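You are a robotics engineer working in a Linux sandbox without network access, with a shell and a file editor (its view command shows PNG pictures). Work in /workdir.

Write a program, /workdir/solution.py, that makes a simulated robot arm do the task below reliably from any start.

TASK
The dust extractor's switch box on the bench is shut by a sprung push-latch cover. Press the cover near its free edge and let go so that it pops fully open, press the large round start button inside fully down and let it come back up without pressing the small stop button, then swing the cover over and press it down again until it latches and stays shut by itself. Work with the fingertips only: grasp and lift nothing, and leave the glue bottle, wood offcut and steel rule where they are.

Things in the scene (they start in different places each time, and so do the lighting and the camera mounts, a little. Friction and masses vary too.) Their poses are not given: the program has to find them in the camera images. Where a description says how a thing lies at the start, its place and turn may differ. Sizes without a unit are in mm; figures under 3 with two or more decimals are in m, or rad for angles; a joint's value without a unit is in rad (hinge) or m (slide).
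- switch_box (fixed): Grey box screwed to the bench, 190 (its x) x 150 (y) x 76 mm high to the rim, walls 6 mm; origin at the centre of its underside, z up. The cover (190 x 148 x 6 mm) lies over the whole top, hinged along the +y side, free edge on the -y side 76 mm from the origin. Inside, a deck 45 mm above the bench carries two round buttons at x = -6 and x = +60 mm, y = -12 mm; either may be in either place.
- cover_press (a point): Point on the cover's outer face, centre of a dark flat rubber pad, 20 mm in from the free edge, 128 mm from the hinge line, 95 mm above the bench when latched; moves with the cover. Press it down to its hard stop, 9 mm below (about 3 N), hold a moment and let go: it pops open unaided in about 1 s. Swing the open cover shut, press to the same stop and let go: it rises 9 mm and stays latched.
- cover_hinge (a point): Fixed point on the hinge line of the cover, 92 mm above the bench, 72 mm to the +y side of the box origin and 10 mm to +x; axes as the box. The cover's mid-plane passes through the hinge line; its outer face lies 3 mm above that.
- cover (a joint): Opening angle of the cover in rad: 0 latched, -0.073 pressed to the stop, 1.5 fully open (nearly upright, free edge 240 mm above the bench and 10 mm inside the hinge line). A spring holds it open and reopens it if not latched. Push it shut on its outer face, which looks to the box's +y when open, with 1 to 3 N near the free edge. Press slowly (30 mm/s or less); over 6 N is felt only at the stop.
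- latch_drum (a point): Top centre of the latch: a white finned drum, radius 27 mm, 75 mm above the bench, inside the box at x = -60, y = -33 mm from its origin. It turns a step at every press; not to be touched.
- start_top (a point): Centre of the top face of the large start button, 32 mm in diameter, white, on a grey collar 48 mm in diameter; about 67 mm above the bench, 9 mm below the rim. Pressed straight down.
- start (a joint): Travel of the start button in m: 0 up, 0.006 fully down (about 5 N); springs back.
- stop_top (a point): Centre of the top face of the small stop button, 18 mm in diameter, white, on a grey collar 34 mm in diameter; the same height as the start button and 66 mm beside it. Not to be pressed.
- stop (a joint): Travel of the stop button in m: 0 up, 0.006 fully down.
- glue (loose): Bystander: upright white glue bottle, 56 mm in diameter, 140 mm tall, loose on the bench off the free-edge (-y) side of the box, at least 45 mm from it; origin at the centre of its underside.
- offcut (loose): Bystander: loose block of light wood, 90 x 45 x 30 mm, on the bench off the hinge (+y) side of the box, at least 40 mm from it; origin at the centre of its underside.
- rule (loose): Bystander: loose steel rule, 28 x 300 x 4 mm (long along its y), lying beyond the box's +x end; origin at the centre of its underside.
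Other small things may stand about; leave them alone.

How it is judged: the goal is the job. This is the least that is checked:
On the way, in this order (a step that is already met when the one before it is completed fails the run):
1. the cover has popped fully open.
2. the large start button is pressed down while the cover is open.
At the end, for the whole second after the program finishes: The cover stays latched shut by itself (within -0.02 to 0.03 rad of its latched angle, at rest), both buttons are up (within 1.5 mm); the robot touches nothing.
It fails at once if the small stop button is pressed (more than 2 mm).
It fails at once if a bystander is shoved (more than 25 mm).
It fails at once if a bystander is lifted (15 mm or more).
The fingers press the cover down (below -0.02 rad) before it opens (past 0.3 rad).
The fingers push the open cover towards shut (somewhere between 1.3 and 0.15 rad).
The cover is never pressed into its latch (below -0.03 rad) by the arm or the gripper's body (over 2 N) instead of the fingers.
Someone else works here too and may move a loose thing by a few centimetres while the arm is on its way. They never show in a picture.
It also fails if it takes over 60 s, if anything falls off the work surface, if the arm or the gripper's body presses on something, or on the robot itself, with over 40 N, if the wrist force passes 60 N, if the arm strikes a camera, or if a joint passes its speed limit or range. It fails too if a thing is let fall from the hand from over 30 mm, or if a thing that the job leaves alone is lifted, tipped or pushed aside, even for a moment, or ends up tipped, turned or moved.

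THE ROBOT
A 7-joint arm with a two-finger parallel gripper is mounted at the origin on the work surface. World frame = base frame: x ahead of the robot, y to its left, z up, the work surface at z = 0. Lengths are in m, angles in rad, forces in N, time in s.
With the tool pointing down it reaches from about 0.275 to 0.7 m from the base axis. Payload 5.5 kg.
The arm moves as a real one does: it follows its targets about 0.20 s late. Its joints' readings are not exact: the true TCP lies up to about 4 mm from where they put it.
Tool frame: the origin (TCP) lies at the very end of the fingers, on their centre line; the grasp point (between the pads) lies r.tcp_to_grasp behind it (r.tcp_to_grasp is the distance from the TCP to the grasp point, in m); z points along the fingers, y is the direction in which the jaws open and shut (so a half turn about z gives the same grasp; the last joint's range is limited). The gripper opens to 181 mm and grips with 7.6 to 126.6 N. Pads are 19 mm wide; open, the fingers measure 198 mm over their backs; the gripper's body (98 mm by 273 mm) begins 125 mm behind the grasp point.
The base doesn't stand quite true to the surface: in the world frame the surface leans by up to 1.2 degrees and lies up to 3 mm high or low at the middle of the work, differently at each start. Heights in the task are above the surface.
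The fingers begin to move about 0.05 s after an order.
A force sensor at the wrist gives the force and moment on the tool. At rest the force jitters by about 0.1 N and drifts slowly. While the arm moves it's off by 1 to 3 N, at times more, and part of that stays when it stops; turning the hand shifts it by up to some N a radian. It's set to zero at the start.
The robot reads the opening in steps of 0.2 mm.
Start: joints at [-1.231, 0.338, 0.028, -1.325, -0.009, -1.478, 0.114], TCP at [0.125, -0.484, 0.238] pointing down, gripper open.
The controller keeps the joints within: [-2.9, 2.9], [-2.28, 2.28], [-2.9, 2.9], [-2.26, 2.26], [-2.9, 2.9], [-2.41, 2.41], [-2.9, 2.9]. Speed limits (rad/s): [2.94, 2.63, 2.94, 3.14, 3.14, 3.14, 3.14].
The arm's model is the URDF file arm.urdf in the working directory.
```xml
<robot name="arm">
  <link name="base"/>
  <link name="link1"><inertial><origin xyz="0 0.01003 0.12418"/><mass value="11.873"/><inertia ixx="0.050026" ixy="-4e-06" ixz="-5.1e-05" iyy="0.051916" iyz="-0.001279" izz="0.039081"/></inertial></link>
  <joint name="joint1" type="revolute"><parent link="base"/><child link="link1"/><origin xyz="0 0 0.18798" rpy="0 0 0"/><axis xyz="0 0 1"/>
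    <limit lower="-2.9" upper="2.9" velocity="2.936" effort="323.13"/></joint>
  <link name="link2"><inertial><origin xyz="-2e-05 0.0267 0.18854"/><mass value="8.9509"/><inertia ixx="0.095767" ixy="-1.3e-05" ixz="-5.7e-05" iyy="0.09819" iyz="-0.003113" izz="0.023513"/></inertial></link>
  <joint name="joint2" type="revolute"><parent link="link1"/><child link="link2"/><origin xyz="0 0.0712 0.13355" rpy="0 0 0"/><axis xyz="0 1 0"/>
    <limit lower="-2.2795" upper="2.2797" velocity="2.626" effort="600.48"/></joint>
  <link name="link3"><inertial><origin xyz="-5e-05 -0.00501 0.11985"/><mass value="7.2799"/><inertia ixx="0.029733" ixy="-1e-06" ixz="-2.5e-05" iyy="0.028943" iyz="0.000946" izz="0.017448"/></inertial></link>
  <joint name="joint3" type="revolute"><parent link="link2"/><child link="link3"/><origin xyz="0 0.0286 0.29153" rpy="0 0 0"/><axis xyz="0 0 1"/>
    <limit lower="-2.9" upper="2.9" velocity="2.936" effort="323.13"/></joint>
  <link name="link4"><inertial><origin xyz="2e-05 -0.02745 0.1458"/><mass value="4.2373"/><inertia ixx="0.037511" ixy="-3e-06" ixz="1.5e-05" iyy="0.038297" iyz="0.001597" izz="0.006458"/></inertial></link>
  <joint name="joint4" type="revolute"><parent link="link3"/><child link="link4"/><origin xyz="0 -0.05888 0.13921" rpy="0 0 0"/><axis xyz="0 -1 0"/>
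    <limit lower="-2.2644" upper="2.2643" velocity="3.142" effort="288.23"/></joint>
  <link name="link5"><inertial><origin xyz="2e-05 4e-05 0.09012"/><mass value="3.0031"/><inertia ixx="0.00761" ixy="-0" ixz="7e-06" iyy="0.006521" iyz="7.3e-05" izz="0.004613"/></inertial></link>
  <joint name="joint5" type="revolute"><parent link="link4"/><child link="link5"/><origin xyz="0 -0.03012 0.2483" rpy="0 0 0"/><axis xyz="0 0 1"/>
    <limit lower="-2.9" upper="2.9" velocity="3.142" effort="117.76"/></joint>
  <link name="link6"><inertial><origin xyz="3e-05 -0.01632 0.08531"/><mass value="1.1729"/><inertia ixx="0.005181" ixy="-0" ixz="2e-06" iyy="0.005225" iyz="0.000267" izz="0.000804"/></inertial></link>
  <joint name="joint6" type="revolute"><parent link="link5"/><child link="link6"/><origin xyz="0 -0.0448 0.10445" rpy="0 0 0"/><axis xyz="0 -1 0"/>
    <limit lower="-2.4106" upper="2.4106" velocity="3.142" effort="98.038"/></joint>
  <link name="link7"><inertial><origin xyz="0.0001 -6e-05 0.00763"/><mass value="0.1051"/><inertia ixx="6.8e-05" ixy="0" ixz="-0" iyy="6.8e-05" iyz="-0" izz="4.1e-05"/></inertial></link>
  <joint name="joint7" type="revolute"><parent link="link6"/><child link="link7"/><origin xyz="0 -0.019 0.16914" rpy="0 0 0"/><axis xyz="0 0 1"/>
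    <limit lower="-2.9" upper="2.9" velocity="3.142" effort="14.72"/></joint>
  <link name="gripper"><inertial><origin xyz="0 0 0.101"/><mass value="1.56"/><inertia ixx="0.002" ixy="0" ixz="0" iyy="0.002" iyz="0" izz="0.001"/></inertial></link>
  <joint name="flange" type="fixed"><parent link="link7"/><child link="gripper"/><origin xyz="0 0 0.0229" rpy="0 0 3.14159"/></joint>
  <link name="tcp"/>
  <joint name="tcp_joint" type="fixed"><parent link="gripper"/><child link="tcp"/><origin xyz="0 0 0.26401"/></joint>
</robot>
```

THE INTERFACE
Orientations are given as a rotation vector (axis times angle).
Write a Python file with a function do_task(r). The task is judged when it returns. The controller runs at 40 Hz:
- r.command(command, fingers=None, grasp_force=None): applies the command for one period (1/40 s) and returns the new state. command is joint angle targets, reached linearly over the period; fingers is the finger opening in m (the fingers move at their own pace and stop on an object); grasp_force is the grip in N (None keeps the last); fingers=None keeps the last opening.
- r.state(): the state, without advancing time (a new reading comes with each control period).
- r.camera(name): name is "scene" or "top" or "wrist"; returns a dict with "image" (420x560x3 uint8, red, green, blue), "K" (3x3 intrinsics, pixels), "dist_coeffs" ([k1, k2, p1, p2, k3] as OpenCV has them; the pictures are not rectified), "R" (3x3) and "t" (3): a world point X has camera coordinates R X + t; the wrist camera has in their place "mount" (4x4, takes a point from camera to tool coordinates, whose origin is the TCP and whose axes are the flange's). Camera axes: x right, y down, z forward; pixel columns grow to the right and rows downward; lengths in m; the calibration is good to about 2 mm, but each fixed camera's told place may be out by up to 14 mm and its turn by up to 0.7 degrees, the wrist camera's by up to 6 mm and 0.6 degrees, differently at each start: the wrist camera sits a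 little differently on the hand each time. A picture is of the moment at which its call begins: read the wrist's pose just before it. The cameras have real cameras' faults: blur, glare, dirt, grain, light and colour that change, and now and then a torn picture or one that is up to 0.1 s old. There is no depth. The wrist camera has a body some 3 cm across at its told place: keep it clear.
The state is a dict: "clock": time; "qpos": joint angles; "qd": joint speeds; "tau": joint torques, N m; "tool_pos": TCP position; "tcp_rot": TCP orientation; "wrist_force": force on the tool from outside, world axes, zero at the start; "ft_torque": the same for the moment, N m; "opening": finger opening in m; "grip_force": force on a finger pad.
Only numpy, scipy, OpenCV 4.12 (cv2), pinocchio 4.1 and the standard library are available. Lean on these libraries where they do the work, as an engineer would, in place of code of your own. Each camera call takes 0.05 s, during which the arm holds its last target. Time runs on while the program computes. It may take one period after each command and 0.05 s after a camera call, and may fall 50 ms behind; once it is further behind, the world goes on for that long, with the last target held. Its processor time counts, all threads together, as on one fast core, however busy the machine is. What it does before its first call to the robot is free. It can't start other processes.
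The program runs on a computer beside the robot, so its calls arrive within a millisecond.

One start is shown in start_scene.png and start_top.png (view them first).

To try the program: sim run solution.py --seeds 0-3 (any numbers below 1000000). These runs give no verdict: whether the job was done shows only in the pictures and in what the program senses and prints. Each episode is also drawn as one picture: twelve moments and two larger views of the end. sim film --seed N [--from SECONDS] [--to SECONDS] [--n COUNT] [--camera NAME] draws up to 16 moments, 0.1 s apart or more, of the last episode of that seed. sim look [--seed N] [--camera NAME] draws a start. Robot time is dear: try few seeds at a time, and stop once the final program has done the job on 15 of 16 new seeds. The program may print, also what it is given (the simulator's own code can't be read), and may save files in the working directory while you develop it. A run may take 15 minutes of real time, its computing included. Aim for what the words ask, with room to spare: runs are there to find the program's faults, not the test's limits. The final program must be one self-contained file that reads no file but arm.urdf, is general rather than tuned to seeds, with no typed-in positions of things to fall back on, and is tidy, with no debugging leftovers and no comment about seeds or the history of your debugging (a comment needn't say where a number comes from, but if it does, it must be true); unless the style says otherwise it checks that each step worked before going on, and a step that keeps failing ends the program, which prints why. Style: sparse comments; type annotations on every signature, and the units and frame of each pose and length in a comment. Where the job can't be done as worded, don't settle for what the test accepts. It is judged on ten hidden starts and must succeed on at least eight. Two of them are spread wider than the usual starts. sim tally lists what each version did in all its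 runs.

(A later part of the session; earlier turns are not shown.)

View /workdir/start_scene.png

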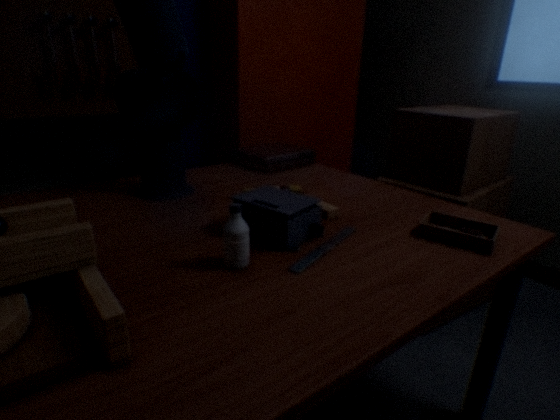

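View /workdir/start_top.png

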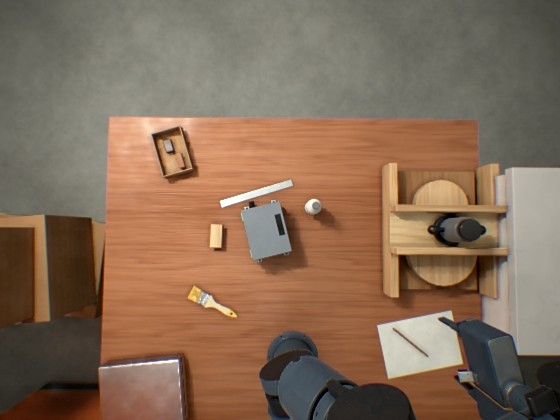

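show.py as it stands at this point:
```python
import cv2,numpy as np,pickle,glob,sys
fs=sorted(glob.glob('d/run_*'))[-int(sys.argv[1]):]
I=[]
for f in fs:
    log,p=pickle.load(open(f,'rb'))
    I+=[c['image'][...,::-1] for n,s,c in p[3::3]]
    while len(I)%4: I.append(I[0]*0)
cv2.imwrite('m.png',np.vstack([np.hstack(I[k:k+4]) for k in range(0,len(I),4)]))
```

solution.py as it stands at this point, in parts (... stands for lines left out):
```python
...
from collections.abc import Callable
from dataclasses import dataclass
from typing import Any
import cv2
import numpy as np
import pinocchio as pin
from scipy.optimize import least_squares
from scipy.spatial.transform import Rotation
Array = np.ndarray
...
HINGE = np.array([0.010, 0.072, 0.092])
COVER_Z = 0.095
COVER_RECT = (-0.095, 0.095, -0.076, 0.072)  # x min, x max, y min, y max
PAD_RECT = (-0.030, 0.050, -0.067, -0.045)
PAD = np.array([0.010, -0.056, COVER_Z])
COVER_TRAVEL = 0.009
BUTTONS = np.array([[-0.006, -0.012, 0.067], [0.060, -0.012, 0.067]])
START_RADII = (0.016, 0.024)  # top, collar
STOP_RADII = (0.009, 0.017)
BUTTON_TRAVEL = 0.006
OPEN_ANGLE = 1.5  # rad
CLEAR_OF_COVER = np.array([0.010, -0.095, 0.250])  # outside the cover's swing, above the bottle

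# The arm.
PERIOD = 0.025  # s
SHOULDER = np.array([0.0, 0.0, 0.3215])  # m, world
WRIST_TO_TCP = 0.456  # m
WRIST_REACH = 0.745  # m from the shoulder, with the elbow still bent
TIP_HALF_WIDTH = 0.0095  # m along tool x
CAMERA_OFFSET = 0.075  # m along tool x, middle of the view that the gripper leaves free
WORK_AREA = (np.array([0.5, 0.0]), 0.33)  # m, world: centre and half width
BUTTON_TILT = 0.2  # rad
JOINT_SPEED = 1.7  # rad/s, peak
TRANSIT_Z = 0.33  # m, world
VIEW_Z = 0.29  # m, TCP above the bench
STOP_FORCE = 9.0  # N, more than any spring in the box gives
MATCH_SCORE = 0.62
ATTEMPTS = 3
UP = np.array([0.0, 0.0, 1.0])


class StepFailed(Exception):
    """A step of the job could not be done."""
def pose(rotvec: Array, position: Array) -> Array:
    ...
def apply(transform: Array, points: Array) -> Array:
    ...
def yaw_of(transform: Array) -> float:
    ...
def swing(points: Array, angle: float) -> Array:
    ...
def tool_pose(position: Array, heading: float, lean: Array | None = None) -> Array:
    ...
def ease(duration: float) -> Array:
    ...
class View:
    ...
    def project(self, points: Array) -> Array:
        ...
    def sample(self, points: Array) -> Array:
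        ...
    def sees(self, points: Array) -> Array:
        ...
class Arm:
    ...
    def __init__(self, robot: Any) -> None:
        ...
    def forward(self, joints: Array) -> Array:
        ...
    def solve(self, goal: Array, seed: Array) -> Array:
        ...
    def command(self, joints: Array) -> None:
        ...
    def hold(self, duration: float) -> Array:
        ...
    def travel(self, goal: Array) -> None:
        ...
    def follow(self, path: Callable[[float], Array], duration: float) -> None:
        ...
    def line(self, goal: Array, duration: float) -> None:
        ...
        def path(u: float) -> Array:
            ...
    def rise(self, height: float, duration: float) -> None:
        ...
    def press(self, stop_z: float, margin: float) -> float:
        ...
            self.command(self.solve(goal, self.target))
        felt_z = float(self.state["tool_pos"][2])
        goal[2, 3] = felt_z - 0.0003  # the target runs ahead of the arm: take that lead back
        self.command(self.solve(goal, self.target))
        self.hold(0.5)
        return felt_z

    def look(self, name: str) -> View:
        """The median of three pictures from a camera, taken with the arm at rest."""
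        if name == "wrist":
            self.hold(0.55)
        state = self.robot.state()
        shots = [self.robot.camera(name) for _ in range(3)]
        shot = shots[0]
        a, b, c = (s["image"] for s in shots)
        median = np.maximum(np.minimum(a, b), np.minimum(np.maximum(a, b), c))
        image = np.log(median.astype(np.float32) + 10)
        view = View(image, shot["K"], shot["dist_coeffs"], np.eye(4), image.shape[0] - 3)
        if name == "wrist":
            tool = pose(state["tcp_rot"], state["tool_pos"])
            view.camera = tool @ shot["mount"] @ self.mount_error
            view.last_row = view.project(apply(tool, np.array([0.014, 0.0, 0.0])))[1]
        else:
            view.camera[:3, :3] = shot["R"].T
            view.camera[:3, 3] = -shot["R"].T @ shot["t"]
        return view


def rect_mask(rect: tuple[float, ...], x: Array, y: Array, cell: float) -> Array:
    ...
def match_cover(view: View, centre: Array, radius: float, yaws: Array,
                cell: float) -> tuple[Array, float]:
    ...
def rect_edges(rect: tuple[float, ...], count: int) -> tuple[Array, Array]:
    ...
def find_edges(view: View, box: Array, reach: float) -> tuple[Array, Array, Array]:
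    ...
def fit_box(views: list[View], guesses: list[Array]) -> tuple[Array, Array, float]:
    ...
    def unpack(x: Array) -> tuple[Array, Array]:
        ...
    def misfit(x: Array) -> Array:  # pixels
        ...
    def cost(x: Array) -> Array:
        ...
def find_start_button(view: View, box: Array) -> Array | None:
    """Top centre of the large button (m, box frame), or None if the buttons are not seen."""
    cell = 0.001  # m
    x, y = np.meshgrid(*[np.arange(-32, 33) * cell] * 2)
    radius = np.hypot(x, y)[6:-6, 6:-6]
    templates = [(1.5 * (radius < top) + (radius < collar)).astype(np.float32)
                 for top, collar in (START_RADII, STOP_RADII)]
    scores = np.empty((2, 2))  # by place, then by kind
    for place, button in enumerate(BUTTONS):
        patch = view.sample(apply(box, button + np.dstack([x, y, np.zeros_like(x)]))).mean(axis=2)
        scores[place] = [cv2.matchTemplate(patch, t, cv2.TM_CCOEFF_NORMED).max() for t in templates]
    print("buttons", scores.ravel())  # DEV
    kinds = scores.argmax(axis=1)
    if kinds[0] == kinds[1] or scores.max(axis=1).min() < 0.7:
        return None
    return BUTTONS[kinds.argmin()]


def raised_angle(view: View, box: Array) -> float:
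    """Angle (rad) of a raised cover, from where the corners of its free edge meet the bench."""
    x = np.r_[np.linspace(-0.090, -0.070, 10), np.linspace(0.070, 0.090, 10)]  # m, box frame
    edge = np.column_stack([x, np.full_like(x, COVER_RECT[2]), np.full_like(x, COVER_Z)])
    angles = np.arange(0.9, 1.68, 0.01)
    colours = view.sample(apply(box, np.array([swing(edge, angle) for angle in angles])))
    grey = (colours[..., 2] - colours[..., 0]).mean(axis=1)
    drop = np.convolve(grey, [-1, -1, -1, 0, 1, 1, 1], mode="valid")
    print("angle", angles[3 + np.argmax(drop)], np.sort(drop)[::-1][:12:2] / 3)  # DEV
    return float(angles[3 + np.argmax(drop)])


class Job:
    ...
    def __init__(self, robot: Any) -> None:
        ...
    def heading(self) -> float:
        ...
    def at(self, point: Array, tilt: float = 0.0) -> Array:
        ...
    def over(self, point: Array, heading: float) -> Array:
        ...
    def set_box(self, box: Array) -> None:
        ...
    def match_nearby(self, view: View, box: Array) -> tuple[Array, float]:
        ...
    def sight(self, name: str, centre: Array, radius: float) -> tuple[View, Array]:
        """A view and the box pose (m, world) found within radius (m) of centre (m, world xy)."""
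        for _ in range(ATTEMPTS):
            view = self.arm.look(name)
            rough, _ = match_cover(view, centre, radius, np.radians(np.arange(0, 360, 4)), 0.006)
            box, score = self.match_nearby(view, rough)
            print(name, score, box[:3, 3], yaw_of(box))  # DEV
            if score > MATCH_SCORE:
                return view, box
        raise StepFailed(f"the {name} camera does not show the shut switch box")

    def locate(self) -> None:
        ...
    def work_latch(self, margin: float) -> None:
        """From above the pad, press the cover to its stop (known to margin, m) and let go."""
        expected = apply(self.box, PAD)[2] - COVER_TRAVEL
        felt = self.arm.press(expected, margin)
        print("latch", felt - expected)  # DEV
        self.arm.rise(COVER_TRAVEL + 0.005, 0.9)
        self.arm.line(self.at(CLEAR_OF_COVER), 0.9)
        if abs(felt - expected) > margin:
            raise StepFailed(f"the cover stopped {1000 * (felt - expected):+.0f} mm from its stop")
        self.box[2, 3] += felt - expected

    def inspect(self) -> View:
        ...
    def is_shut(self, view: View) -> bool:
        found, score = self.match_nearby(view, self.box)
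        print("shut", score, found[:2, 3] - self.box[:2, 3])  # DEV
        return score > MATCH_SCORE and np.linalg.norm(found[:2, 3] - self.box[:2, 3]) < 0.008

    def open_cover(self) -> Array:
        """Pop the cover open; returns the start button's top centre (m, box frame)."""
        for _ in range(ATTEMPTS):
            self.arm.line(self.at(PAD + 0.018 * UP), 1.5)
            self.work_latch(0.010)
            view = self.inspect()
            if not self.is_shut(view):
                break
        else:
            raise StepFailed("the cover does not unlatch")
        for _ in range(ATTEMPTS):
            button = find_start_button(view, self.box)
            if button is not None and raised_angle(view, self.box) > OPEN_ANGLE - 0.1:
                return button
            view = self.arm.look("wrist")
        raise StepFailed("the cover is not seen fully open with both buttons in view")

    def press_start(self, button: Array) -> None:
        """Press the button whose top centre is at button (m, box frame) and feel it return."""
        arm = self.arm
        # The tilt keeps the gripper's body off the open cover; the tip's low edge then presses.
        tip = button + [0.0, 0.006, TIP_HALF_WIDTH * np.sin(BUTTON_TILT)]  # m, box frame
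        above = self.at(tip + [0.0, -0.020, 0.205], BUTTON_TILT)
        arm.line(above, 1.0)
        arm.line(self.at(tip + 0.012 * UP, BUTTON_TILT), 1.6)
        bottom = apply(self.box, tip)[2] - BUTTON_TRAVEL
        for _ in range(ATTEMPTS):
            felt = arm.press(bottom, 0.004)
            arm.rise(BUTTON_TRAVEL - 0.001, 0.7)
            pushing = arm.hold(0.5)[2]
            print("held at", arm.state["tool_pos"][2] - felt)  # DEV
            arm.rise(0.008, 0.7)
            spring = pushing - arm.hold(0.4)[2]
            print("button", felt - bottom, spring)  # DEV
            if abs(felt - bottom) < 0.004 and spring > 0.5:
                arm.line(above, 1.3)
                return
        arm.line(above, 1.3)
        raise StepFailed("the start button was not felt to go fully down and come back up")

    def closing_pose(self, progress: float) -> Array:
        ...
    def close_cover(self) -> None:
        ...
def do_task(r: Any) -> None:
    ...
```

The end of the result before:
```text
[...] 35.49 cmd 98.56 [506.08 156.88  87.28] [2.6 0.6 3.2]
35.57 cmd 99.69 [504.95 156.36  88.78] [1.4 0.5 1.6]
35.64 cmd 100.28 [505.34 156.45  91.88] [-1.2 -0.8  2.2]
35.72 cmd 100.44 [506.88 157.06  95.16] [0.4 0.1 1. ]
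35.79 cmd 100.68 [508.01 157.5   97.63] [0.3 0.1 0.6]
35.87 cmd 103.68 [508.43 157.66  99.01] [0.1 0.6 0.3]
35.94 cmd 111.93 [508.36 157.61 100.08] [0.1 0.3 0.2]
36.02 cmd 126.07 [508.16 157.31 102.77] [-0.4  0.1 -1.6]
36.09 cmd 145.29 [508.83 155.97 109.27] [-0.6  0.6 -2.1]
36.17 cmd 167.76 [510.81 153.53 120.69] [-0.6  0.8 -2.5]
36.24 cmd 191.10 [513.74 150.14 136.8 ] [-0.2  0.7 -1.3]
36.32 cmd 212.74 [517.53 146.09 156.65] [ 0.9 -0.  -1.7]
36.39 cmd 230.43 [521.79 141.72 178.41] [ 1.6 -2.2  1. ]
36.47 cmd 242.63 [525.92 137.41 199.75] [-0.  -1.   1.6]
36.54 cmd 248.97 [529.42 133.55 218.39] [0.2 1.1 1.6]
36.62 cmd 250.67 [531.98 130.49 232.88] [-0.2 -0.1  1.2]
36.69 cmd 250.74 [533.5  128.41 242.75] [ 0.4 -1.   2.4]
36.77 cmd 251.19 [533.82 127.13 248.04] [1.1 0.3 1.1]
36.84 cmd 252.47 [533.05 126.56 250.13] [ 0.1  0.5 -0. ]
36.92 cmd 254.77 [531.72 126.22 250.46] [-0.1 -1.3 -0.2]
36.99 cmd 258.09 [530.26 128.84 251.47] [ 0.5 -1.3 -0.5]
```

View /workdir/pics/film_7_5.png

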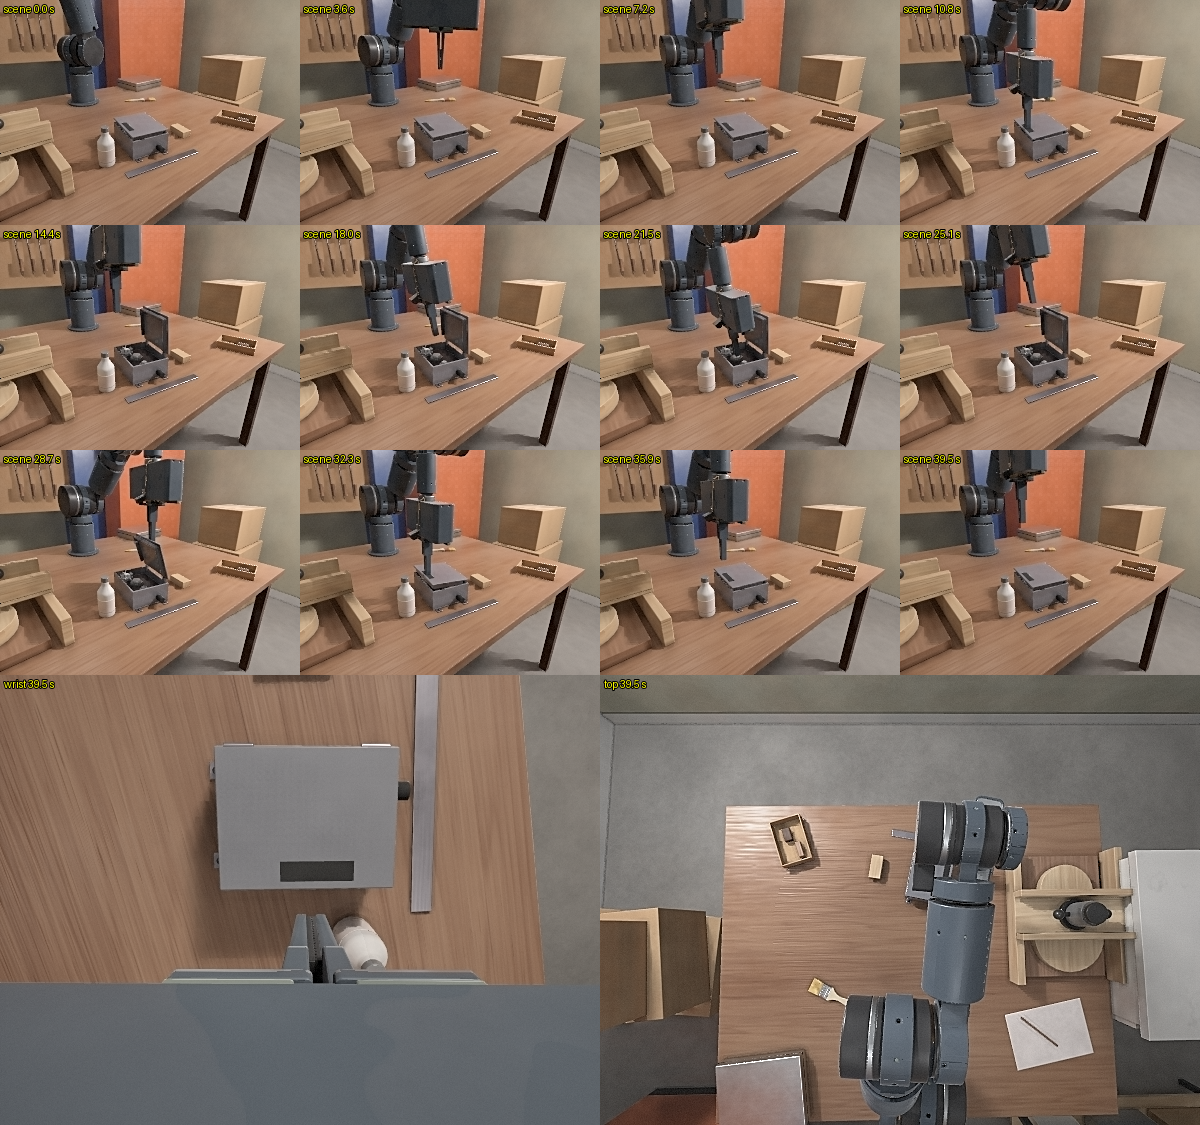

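```bash
cd /workdir; python3 - <<'E'
s=open('solution.py').read()
i=s.index('    cell = 0.001  # m\n    x, y = np.meshgrid(*[np.arange(-32'); j=s.index('def raised_angle')
s=s[:i]+'''    turns = np.linspace(0.0, 2 * np.pi, 36, endpoint=False)
    circle = np.column_stack([np.cos(turns), np.sin(turns), np.zeros_like(turns)])
    # Rings (m) that lie on either button, on the large one only, and on the deck around both.
    rings = np.array([0.004, 0.0125, 0.027])[:, None, None] * circle
    centre, middle, deck = np.transpose(
        [np.median(view.sample(apply(box, b + rings)).mean(axis=2), axis=1) for b in BUTTONS])
    dimming = centre - middle
    print("buttons", centre - deck, dimming)  # DEV
    if np.min(centre - deck) < 0.4 or np.ptp(dimming) < 0.2:
        return None
    return BUTTONS[np.argmin(dimming)]


'''+s[j:]
s=s.replace('''START_RADII = (0.016, 0.024)  # top, collar
STOP_RADII = (0.009, 0.017)
''','')
s=s.replace('''    def look(self''','''    def release(self, height: float) -> tuple[Array, Array]:
        """Lift slowly until the tool itself has risen by height (m); the joints stick at first.

        Returns the heights risen (m) and the upward forces (N) along the way.
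        """
        goal, start_z = self.forward(self.target), self.state["tool_pos"][2]
        risen, forces = [0.0], [self.state["wrist_force"][2]]
        while risen[-1] < height and goal[2, 3] < start_z + height + 0.020:
            goal[2, 3] += PERIOD * 0.012
            self.command(self.solve(goal, self.target))
            risen.append(self.state["tool_pos"][2] - start_z)
            forces.append(self.state["wrist_force"][2])
        return np.array(risen), np.array(forces)

    def look(self''')
i=s.index('            arm.rise(BUTTON_TRAVEL - 0.001'); j=s.index('            print("button"')
s=s[:i]+'''            risen, forces = arm.release(BUTTON_TRAVEL + 0.005)
            # A button that follows the finger up still pushes on it near the top of its travel.
            near_top = np.interp(BUTTON_TRAVEL - np.linspace(0.0005, 0.002, 7), risen, forces)
            spring = near_top.mean() - forces[-4:].mean()
'''+s[j:]
s=s.replace("self.arm.rise(COVER_TRAVEL + 0.005, 0.9)","self.arm.release(COVER_TRAVEL)")
s=s.replace("MATCH_SCORE = 0.62","MATCH_SCORE = {\"top\": 0.5, \"wrist\": 0.68}  # a sighting from the top is confirmed from close by")
s=s.replace("if score > MATCH_SCORE:","if score > MATCH_SCORE[name]:")
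s=s.replace('''        return score > MATCH_SCORE and np.linalg.norm(found[:2, 3] - self.box[:2, 3]) < 0.008''','''        shift = np.linalg.norm(found[:2, 3] - self.box[:2, 3])  # m
        return bool(score > MATCH_SCORE["wrist"] and shift < 0.008)''')
open('solution.py','w').write(s)
E
cat solution.py tail.py > dev.py; sim run dev.py --seeds 11 ;sim run dev.py --seeds 40-42; python3 show.py 4
```

View /workdir/m.png

```text
seed 11: ran (38.52 s, 0.59 s of it while the program computed)
  peaks (forces smoothed over 0.04 s; joint_speed as a share of its limit): {'wrist_N': 17.52, 'joint_speed': 0.56}
  printed:
    top 0.8333204984664917 [ 0.5823 -0.0797  0.    ] -0.5846852994181005
    wrist 0.9526991844177246 [ 0.5907 -0.085   0.    ] -0.5846852994181005
    wrist 0.9397592544555664 [ 0.5964 -0.091   0.    ] -0.5846852994181005
    fit 0.9464285714285714 [ 0.5973 -0.0864 -0.003 ] -0.5980353139926557 1.0 [-0.0021 -0.0019 -0.0021]
    latch 0.0018148396165156983
    shut 0.4397587478160858 [0.0003 0.0072]
    buttons [1.1125 1.0398] [-0.011   0.7216]
    angle 1.5000000000000004 [0.3976 0.3244 0.1973 0.0837 0.0561 0.0374]
    button -0.0010619751507793401 2.6796063363326277
    latch 1.098309378437523e-05
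    shut 0.9487721920013428 [-0.0017  0.0011]
    Done: the start button was pressed and the cover is latched.
    d/run_17992179267.pkl
seed 11 drawn, picture: /workdir/pics/film_8_11.png
1 run
seed 40: ran (38.11 s, 0.68 s of it while the program computed)
  peaks (forces smoothed over 0.04 s; joint_speed as a share of its limit): {'wrist_N': 19.08, 'joint_speed': 0.56}
  printed:
    top 0.9413356781005859 [ 0.5714 -0.014   0.    ] -0.5585053606381856
    wrist 0.958238959312439 [ 0.5901 -0.0068  0.    ] -0.5585053606381856
    wrist 0.9494010210037231 [ 0.5801 -0.0076  0.    ] -0.5585053606381856
    fit 1.0 [ 0.5869 -0.0115 -0.0026] -0.5566369379692496 1.0 [ 0.0033 -0.0003 -0.0015]
    latch 0.005063913227897038
    shut 0.37373045086860657 [0.0072 0.0191]
    buttons [1.4354 1.222 ] [0.     0.6823]
    angle 1.5100000000000007 [0.3755 0.2748 0.1284 0.07   0.046  0.033 ]
    button -0.0012178630134265789 1.3974854498090437
    latch 8.662223676028646e-06
    shut 0.962517261505127 [0. 0.]
    Done: the start button was pressed and the cover is latched.
    d/run_17992179746.pkl
seed 41: ran (38.62 s, 0.64 s of it while the program computed)
  peaks (forces smoothed over 0.04 s; joint_speed as a share of its limit): {'wrist_N': 17.79, 'joint_speed': 0.55}
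  printed:
    top 0.9315491318702698 [ 0.4997 -0.0207  0.    ] 0.4363323129985824
    wrist 0.9628695249557495 [ 0.5143 -0.0311  0.    ] 0.46251225177849736
    wrist 0.9558964967727661 [ 0.5125 -0.0319  0.    ] 0.44505895925855404
    fit 0.9596412556053812 [ 0.5124 -0.0309  0.0039] 0.4561486058304279 -1.0 [-0.0002  0.0001  0.0023]
    latch 0.0005069129416475499
    shut 0.4416360855102539 [-0.0018  0.0036]
    buttons [1.3916 1.4585] [-0.015   0.8066]
    angle 1.5200000000000005 [0.3972 0.2937 0.1542 0.0599 0.0501 0.0293]
    button -0.001218371159500603 2.2343795533541404
    latch 3.917853130505633e-05
    shut 0.9579495191574097 [0. 0.]
    Done: the start button was pressed and the cover is latched.
    d/run_17992179767.pkl
seed 42: ran (38.59 s, 0.59 s of it while the program computed)
  peaks (forces smoothed over 0.04 s; joint_speed as a share of its limit): {'wrist_N': 19.23, 'joint_speed': 0.55}
  printed:
    top 0.9285486936569214 [0.4891 0.0147 0.    ] 0.44505895925855404
    wrist 0.9494754672050476 [0.4848 0.0193 0.    ] 0.44505895925855404
    wrist 0.9582392573356628 [0.4894 0.0149 0.    ] 0.46251225177849736
    fit 0.9910313901345291 [0.4855 0.0163 0.0011] 0.45578179173203537 -1.0 [0.0016 0.0007 0.0008]
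    latch 0.0005847975416709561
    shut 0.41679489612579346 [-0.0088  0.018 ]
    buttons [0.9243 1.1622] [0.4155 0.    ]
    angle 1.5000000000000004 [0.2693 0.2216 0.1349 0.0558 0.0325 0.0198]
    button -0.0003107065363649464 1.4519833539683267
    latch -4.848694527512243e-05
    shut 0.9495898485183716 [0. 0.]
    Done: the start button was pressed and the cover is latched.
    d/run_17992179767.pkl
seed 40 drawn, picture: /workdir/pics/film_11_40.png
seed 41 drawn, picture: /workdir/pics/film_11_41.png
seed 42 drawn, picture: /workdir/pics/film_11_42.png
3 run
```

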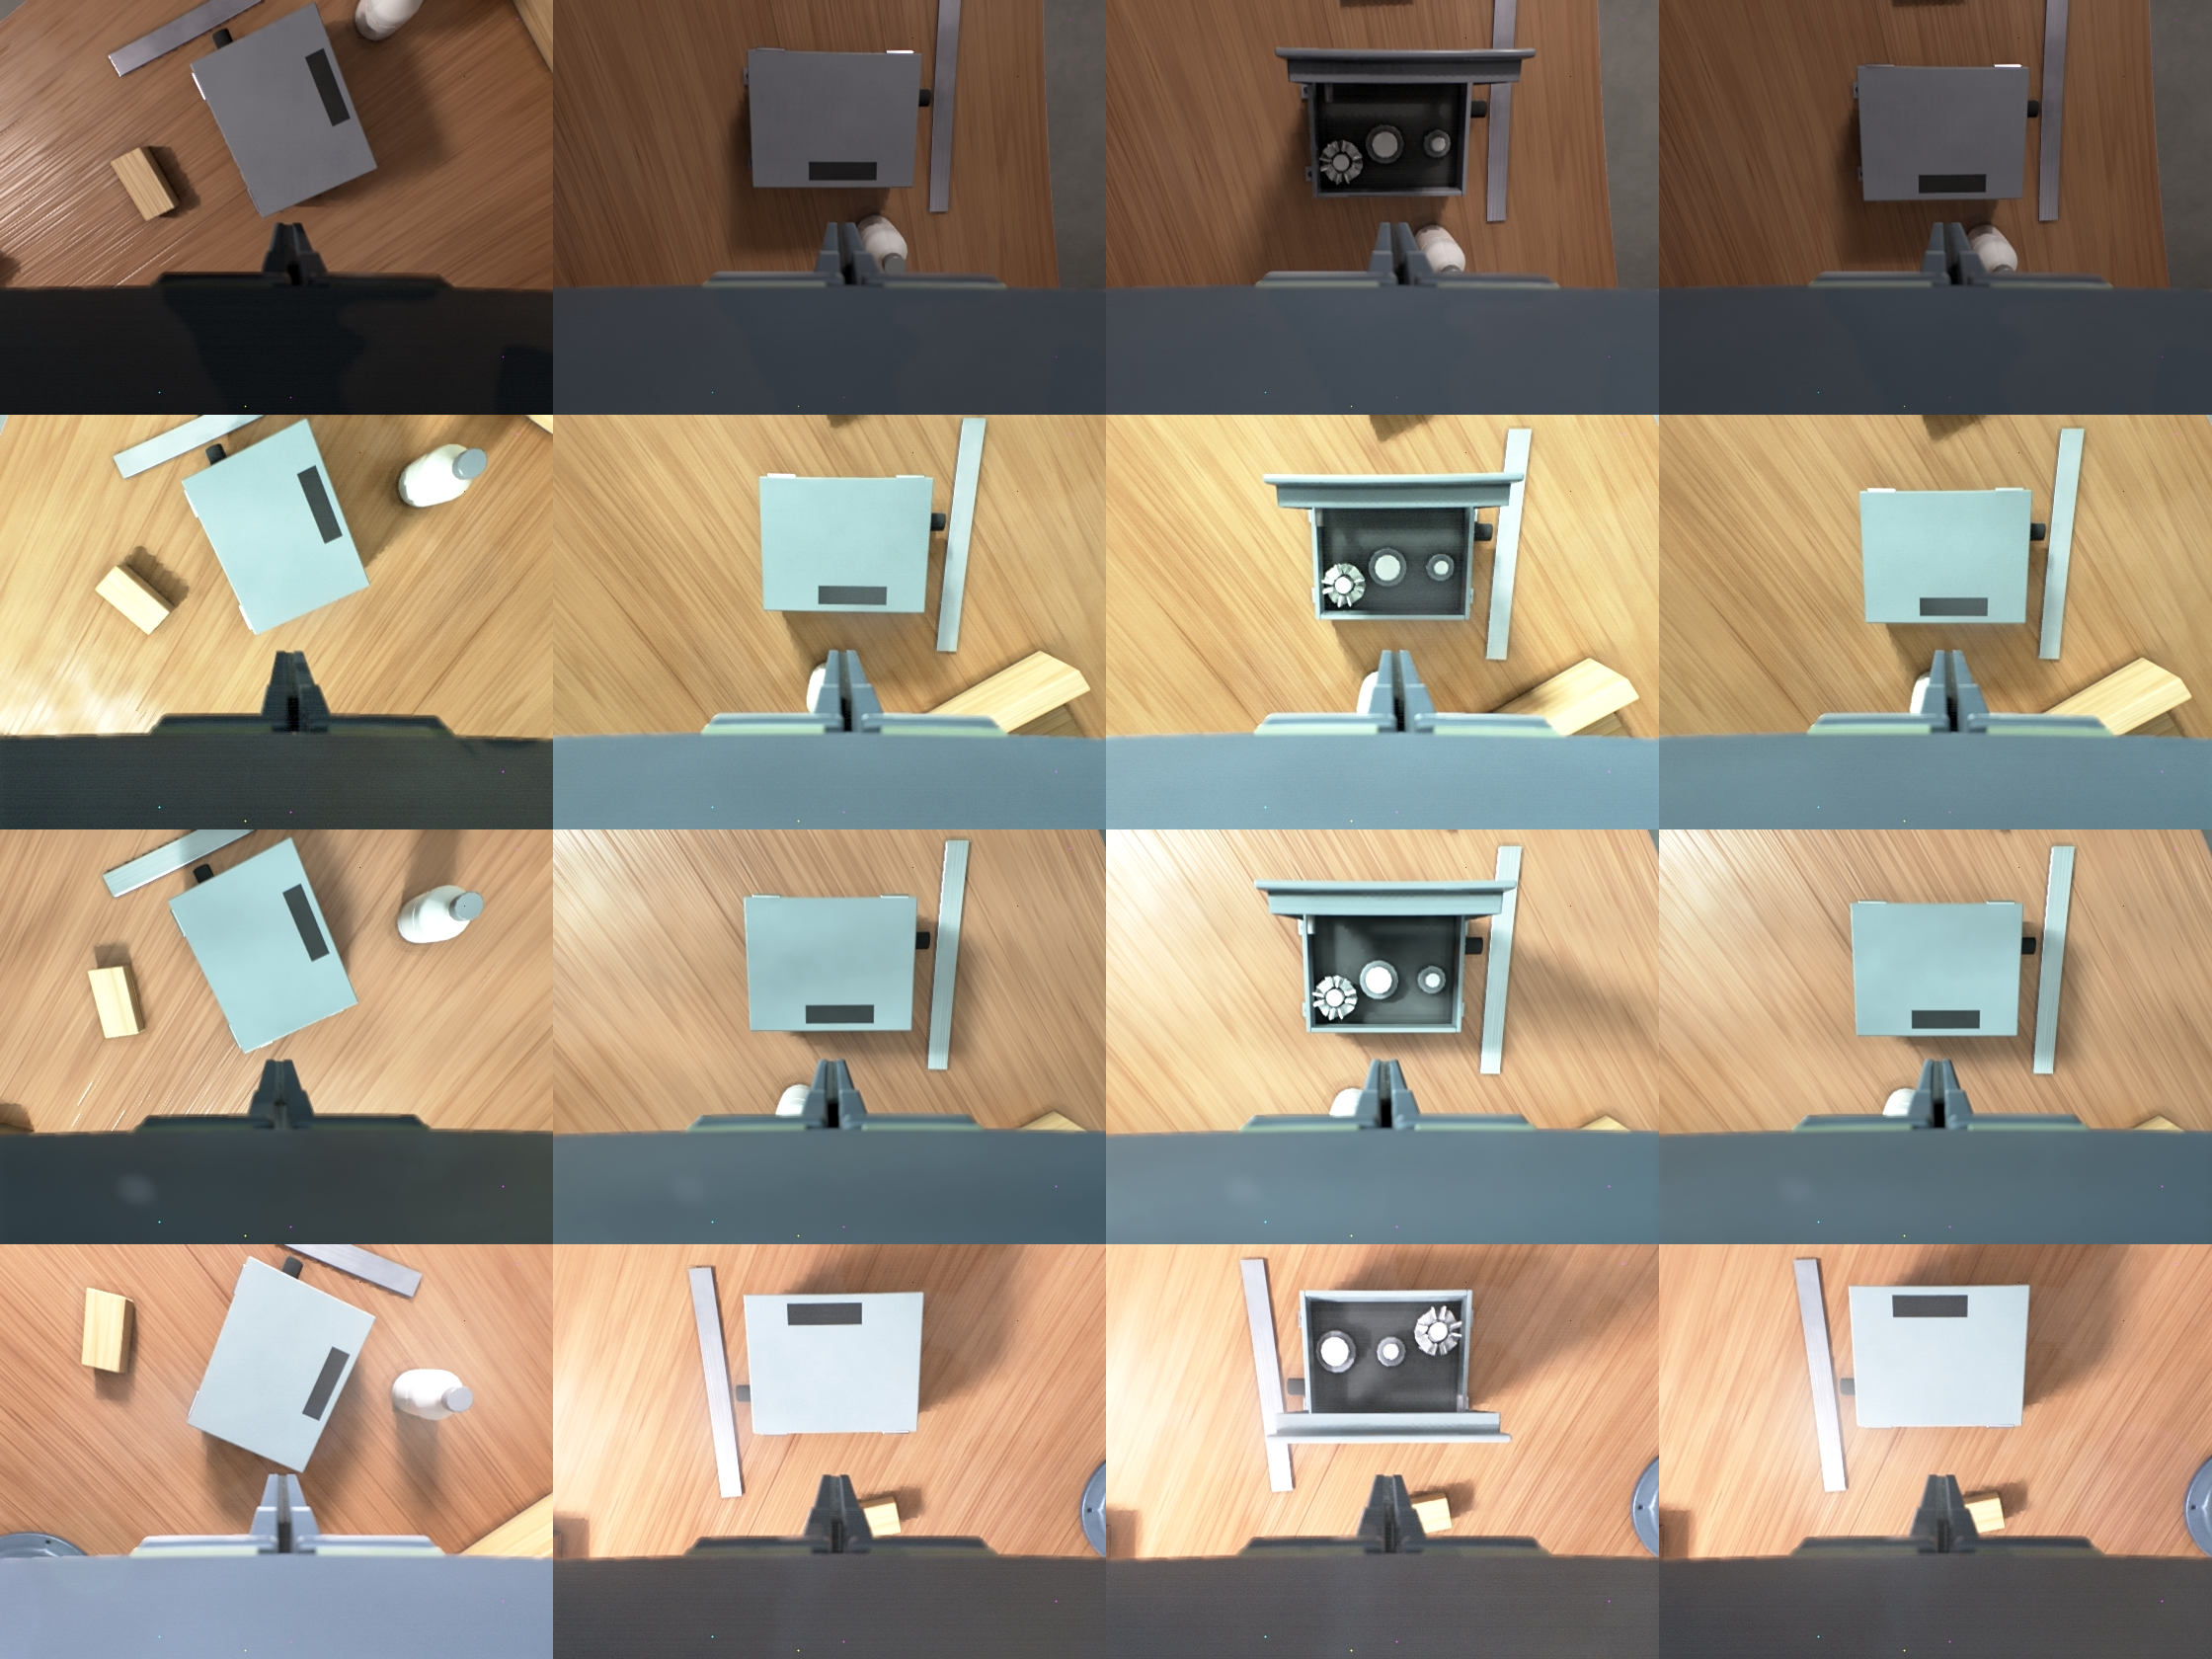

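```bash
cd /workdir; sed -i 's/self.work_latch(0.010)/self.work_latch(0.013)/' solution.py; cat > t3.py <<'E'
import numpy as np, solution as S, itertools
from solution import *
Q0=np.array([-1.231,0.338,0.028,-1.325,-0.009,-1.478,0.114])
class R:
    def __init__(s): s.q=Q0.copy(); s.v=0; s.m=9
    def state(s): return dict(qpos=s.q,wrist_force=np.zeros(3),tool_pos=np.array([0,0,.238]))
    def command(s,q,**k):
        s.v=max(s.v,np.abs(q-s.q).max()*40); s.q=q.copy()
        s.m=min(s.m,(np.array([2.9,2.28,2.9,2.26,2.9,2.41,2.9])-abs(q)).min()); return s.state()
res=[]
for x,y,yaw in itertools.product((.36,.5,.66,.72),(-.25,0,.28),(-65,-20,20,65)):
    r=R(); j=Job(r); a=j.arm; j.set_box(pose(np.radians(yaw)*UP,[x,y,0]))
    try:
        a.rise(.092,.8)
        for t in (2,0): a.travel(j.over(COVER_Z*UP,j.heading()-j.side*t))
        a.line(j.at(PAD+.018*UP),1.5); a.line(j.at(CLEAR_OF_COVER),.9)
        a.line(j.over(np.array([0,.012,COVER_Z]),j.heading()),1.1)
        tip=BUTTONS[1]+[0,.006,0]; ab=j.at(tip+[0,-.02,.205],.2); a.line(ab,1); g=j.at(tip,.2); a.line(g,1.6); a.line(ab,1.3)
        zb=j.box[:3,:3].T@-g[:3,2]
        b=j.closing_pose(0); a.line(tool_pose(np.r_[b[:2,3],VIEW_Z],j.heading()),1.2); a.line(b,.9); a.follow(j.closing_pose,4)
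        print(x,y,yaw,'v %.2f margin %.2f'%(r.v,r.m),'tool up-axis at button',zb.round(2))
    except StepFailed as e: print(x,y,yaw,'FAIL',e)
E
python3 t3.py; sim film --seed 41 --from 12.2 --to 14.6 --n 12; sim film --seed 41 --from 18 --to 24 --n 6
```

```text
0.36 -0.25 -65 v 1.70 margin 0.44 tool up-axis at button [ 0.   -0.2   0.98]
0.36 -0.25 -20 v 1.70 margin 0.56 tool up-axis at button [ 0.   -0.2   0.98]
0.36 -0.25 20 v 1.69 margin 0.52 tool up-axis at button [ 0.   -0.2   0.98]
0.36 -0.25 65 v 1.69 margin 0.45 tool up-axis at button [-0.   -0.2   0.98]
0.36 0 -65 v 1.70 margin 0.09 tool up-axis at button [ 0.   -0.2   0.98]
0.36 0 -20 v 1.70 margin 0.26 tool up-axis at button [-0.   -0.2   0.98]
0.36 0 20 v 1.69 margin 0.35 tool up-axis at button [ 0.   -0.2   0.98]
0.36 0 65 v 1.69 margin 0.32 tool up-axis at button [-0.   -0.2   0.98]
0.36 0.28 -65 v 1.69 margin 0.14 tool up-axis at button [ 0.   -0.2   0.98]
0.36 0.28 -20 v 1.70 margin 0.38 tool up-axis at button [-0.   -0.2   0.98]
0.36 0.28 20 v 1.69 margin 0.52 tool up-axis at button [-0.   -0.2   0.98]
0.36 0.28 65 v 1.69 margin 0.65 tool up-axis at button [-0.   -0.2   0.98]
0.5 -0.25 -65 v 1.70 margin 0.63 tool up-axis at button [ 0.   -0.2   0.98]
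0.5 -0.25 -20 v 1.69 margin 0.59 tool up-axis at button [ 0.   -0.2   0.98]
0.5 -0.25 20 v 1.70 margin 0.59 tool up-axis at button [ 0.   -0.2   0.98]
0.5 -0.25 65 v 1.70 margin 0.54 tool up-axis at button [-0.   -0.2   0.98]
0.5 0 -65 v 1.69 margin 0.46 tool up-axis at button [ 0.   -0.2   0.98]
0.5 0 -20 v 1.69 margin 0.65 tool up-axis at button [-0.   -0.2   0.98]
0.5 0 20 v 1.69 margin 0.60 tool up-axis at button [ 0.   -0.2   0.98]
0.5 0 65 v 1.69 margin 0.45 tool up-axis at button [-0.   -0.2   0.98]
0.5 0.28 -65 v 1.69 margin 0.51 tool up-axis at button [ 0.   -0.2   0.98]
0.5 0.28 -20 v 1.70 margin 0.67 tool up-axis at button [-0.   -0.2   0.98]
0.5 0.28 20 v 1.68 margin 0.61 tool up-axis at button [-0.   -0.2   0.98]
0.5 0.28 65 v 1.69 margin 0.63 tool up-axis at button [-0.   -0.2   0.98]
0.66 -0.25 -65 v 1.69 margin 0.65 tool up-axis at button [ 0.   -0.2   0.98]
0.66 -0.25 -20 v 1.68 margin 0.63 tool up-axis at button [-0.12 -0.2   0.97]
0.66 -0.25 20 v 1.69 margin 0.65 tool up-axis at button [-0.17 -0.07  0.98]
0.66 -0.25 65 v 1.70 margin 0.59 tool up-axis at button [-0.03 -0.    1.  ]
0.66 0 -65 v 1.69 margin 0.61 tool up-axis at button [ 0.   -0.2   0.98]
0.66 0 -20 v 1.70 margin 0.60 tool up-axis at button [-0.   -0.2   0.98]
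0.66 0 20 v 1.70 margin 0.60 tool up-axis at button [-0.07 -0.17  0.98]
0.66 0 65 v 1.70 margin 0.64 tool up-axis at button [-0.06 -0.09  0.99]
0.66 0.28 -65 v 1.70 margin 0.63 tool up-axis at button [ 0.   -0.2   0.98]
0.66 0.28 -20 v 1.69 margin 0.67 tool up-axis at button [-0.   -0.2   0.98]
0.66 0.28 20 v 1.69 margin 0.64 tool up-axis at button [-0.13 -0.2   0.97]
0.66 0.28 65 v 1.70 margin 0.66 tool up-axis at button [-0.18 -0.05  0.98]
0.72 -0.25 -65 v 1.69 margin 0.67 tool up-axis at button [-0.04 -0.23  0.97]
0.72 -0.25 -20 v 1.70 margin 0.67 tool up-axis at button [-0.23 -0.2   0.95]
0.72 -0.25 20 v 1.70 margin 0.67 tool up-axis at button [-0.26 -0.    0.96]
0.72 -0.25 65 v 1.70 margin 0.67 tool up-axis at button [-0.06  0.12  0.99]
0.72 0 -65 v 1.70 margin 0.65 tool up-axis at button [ 0.   -0.2   0.98]
0.72 0 -20 v 1.69 margin 0.67 tool up-axis at button [-0.07 -0.22  0.97]
0.72 0 20 v 1.68 margin 0.67 tool up-axis at button [-0.19 -0.13  0.97]
0.72 0 65 v 1.69 margin 0.63 tool up-axis at button [-0.12  0.02  0.99]
0.72 0.28 -65 v 1.69 margin 0.67 tool up-axis at button [ 0.   -0.2   0.98]
0.72 0.28 -20 v 1.70 margin 0.67 tool up-axis at button [-0.07 -0.26  0.96]
0.72 0.28 20 v 1.70 margin 0.67 tool up-axis at button [-0.25 -0.2   0.95]
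0.72 0.28 65 v 1.69 margin 0.67 tool up-axis at button [-0.27  0.04  0.96]
picture: /workdir/pics/part_0_41.png
picture: /workdir/pics/part_1_41.png
```

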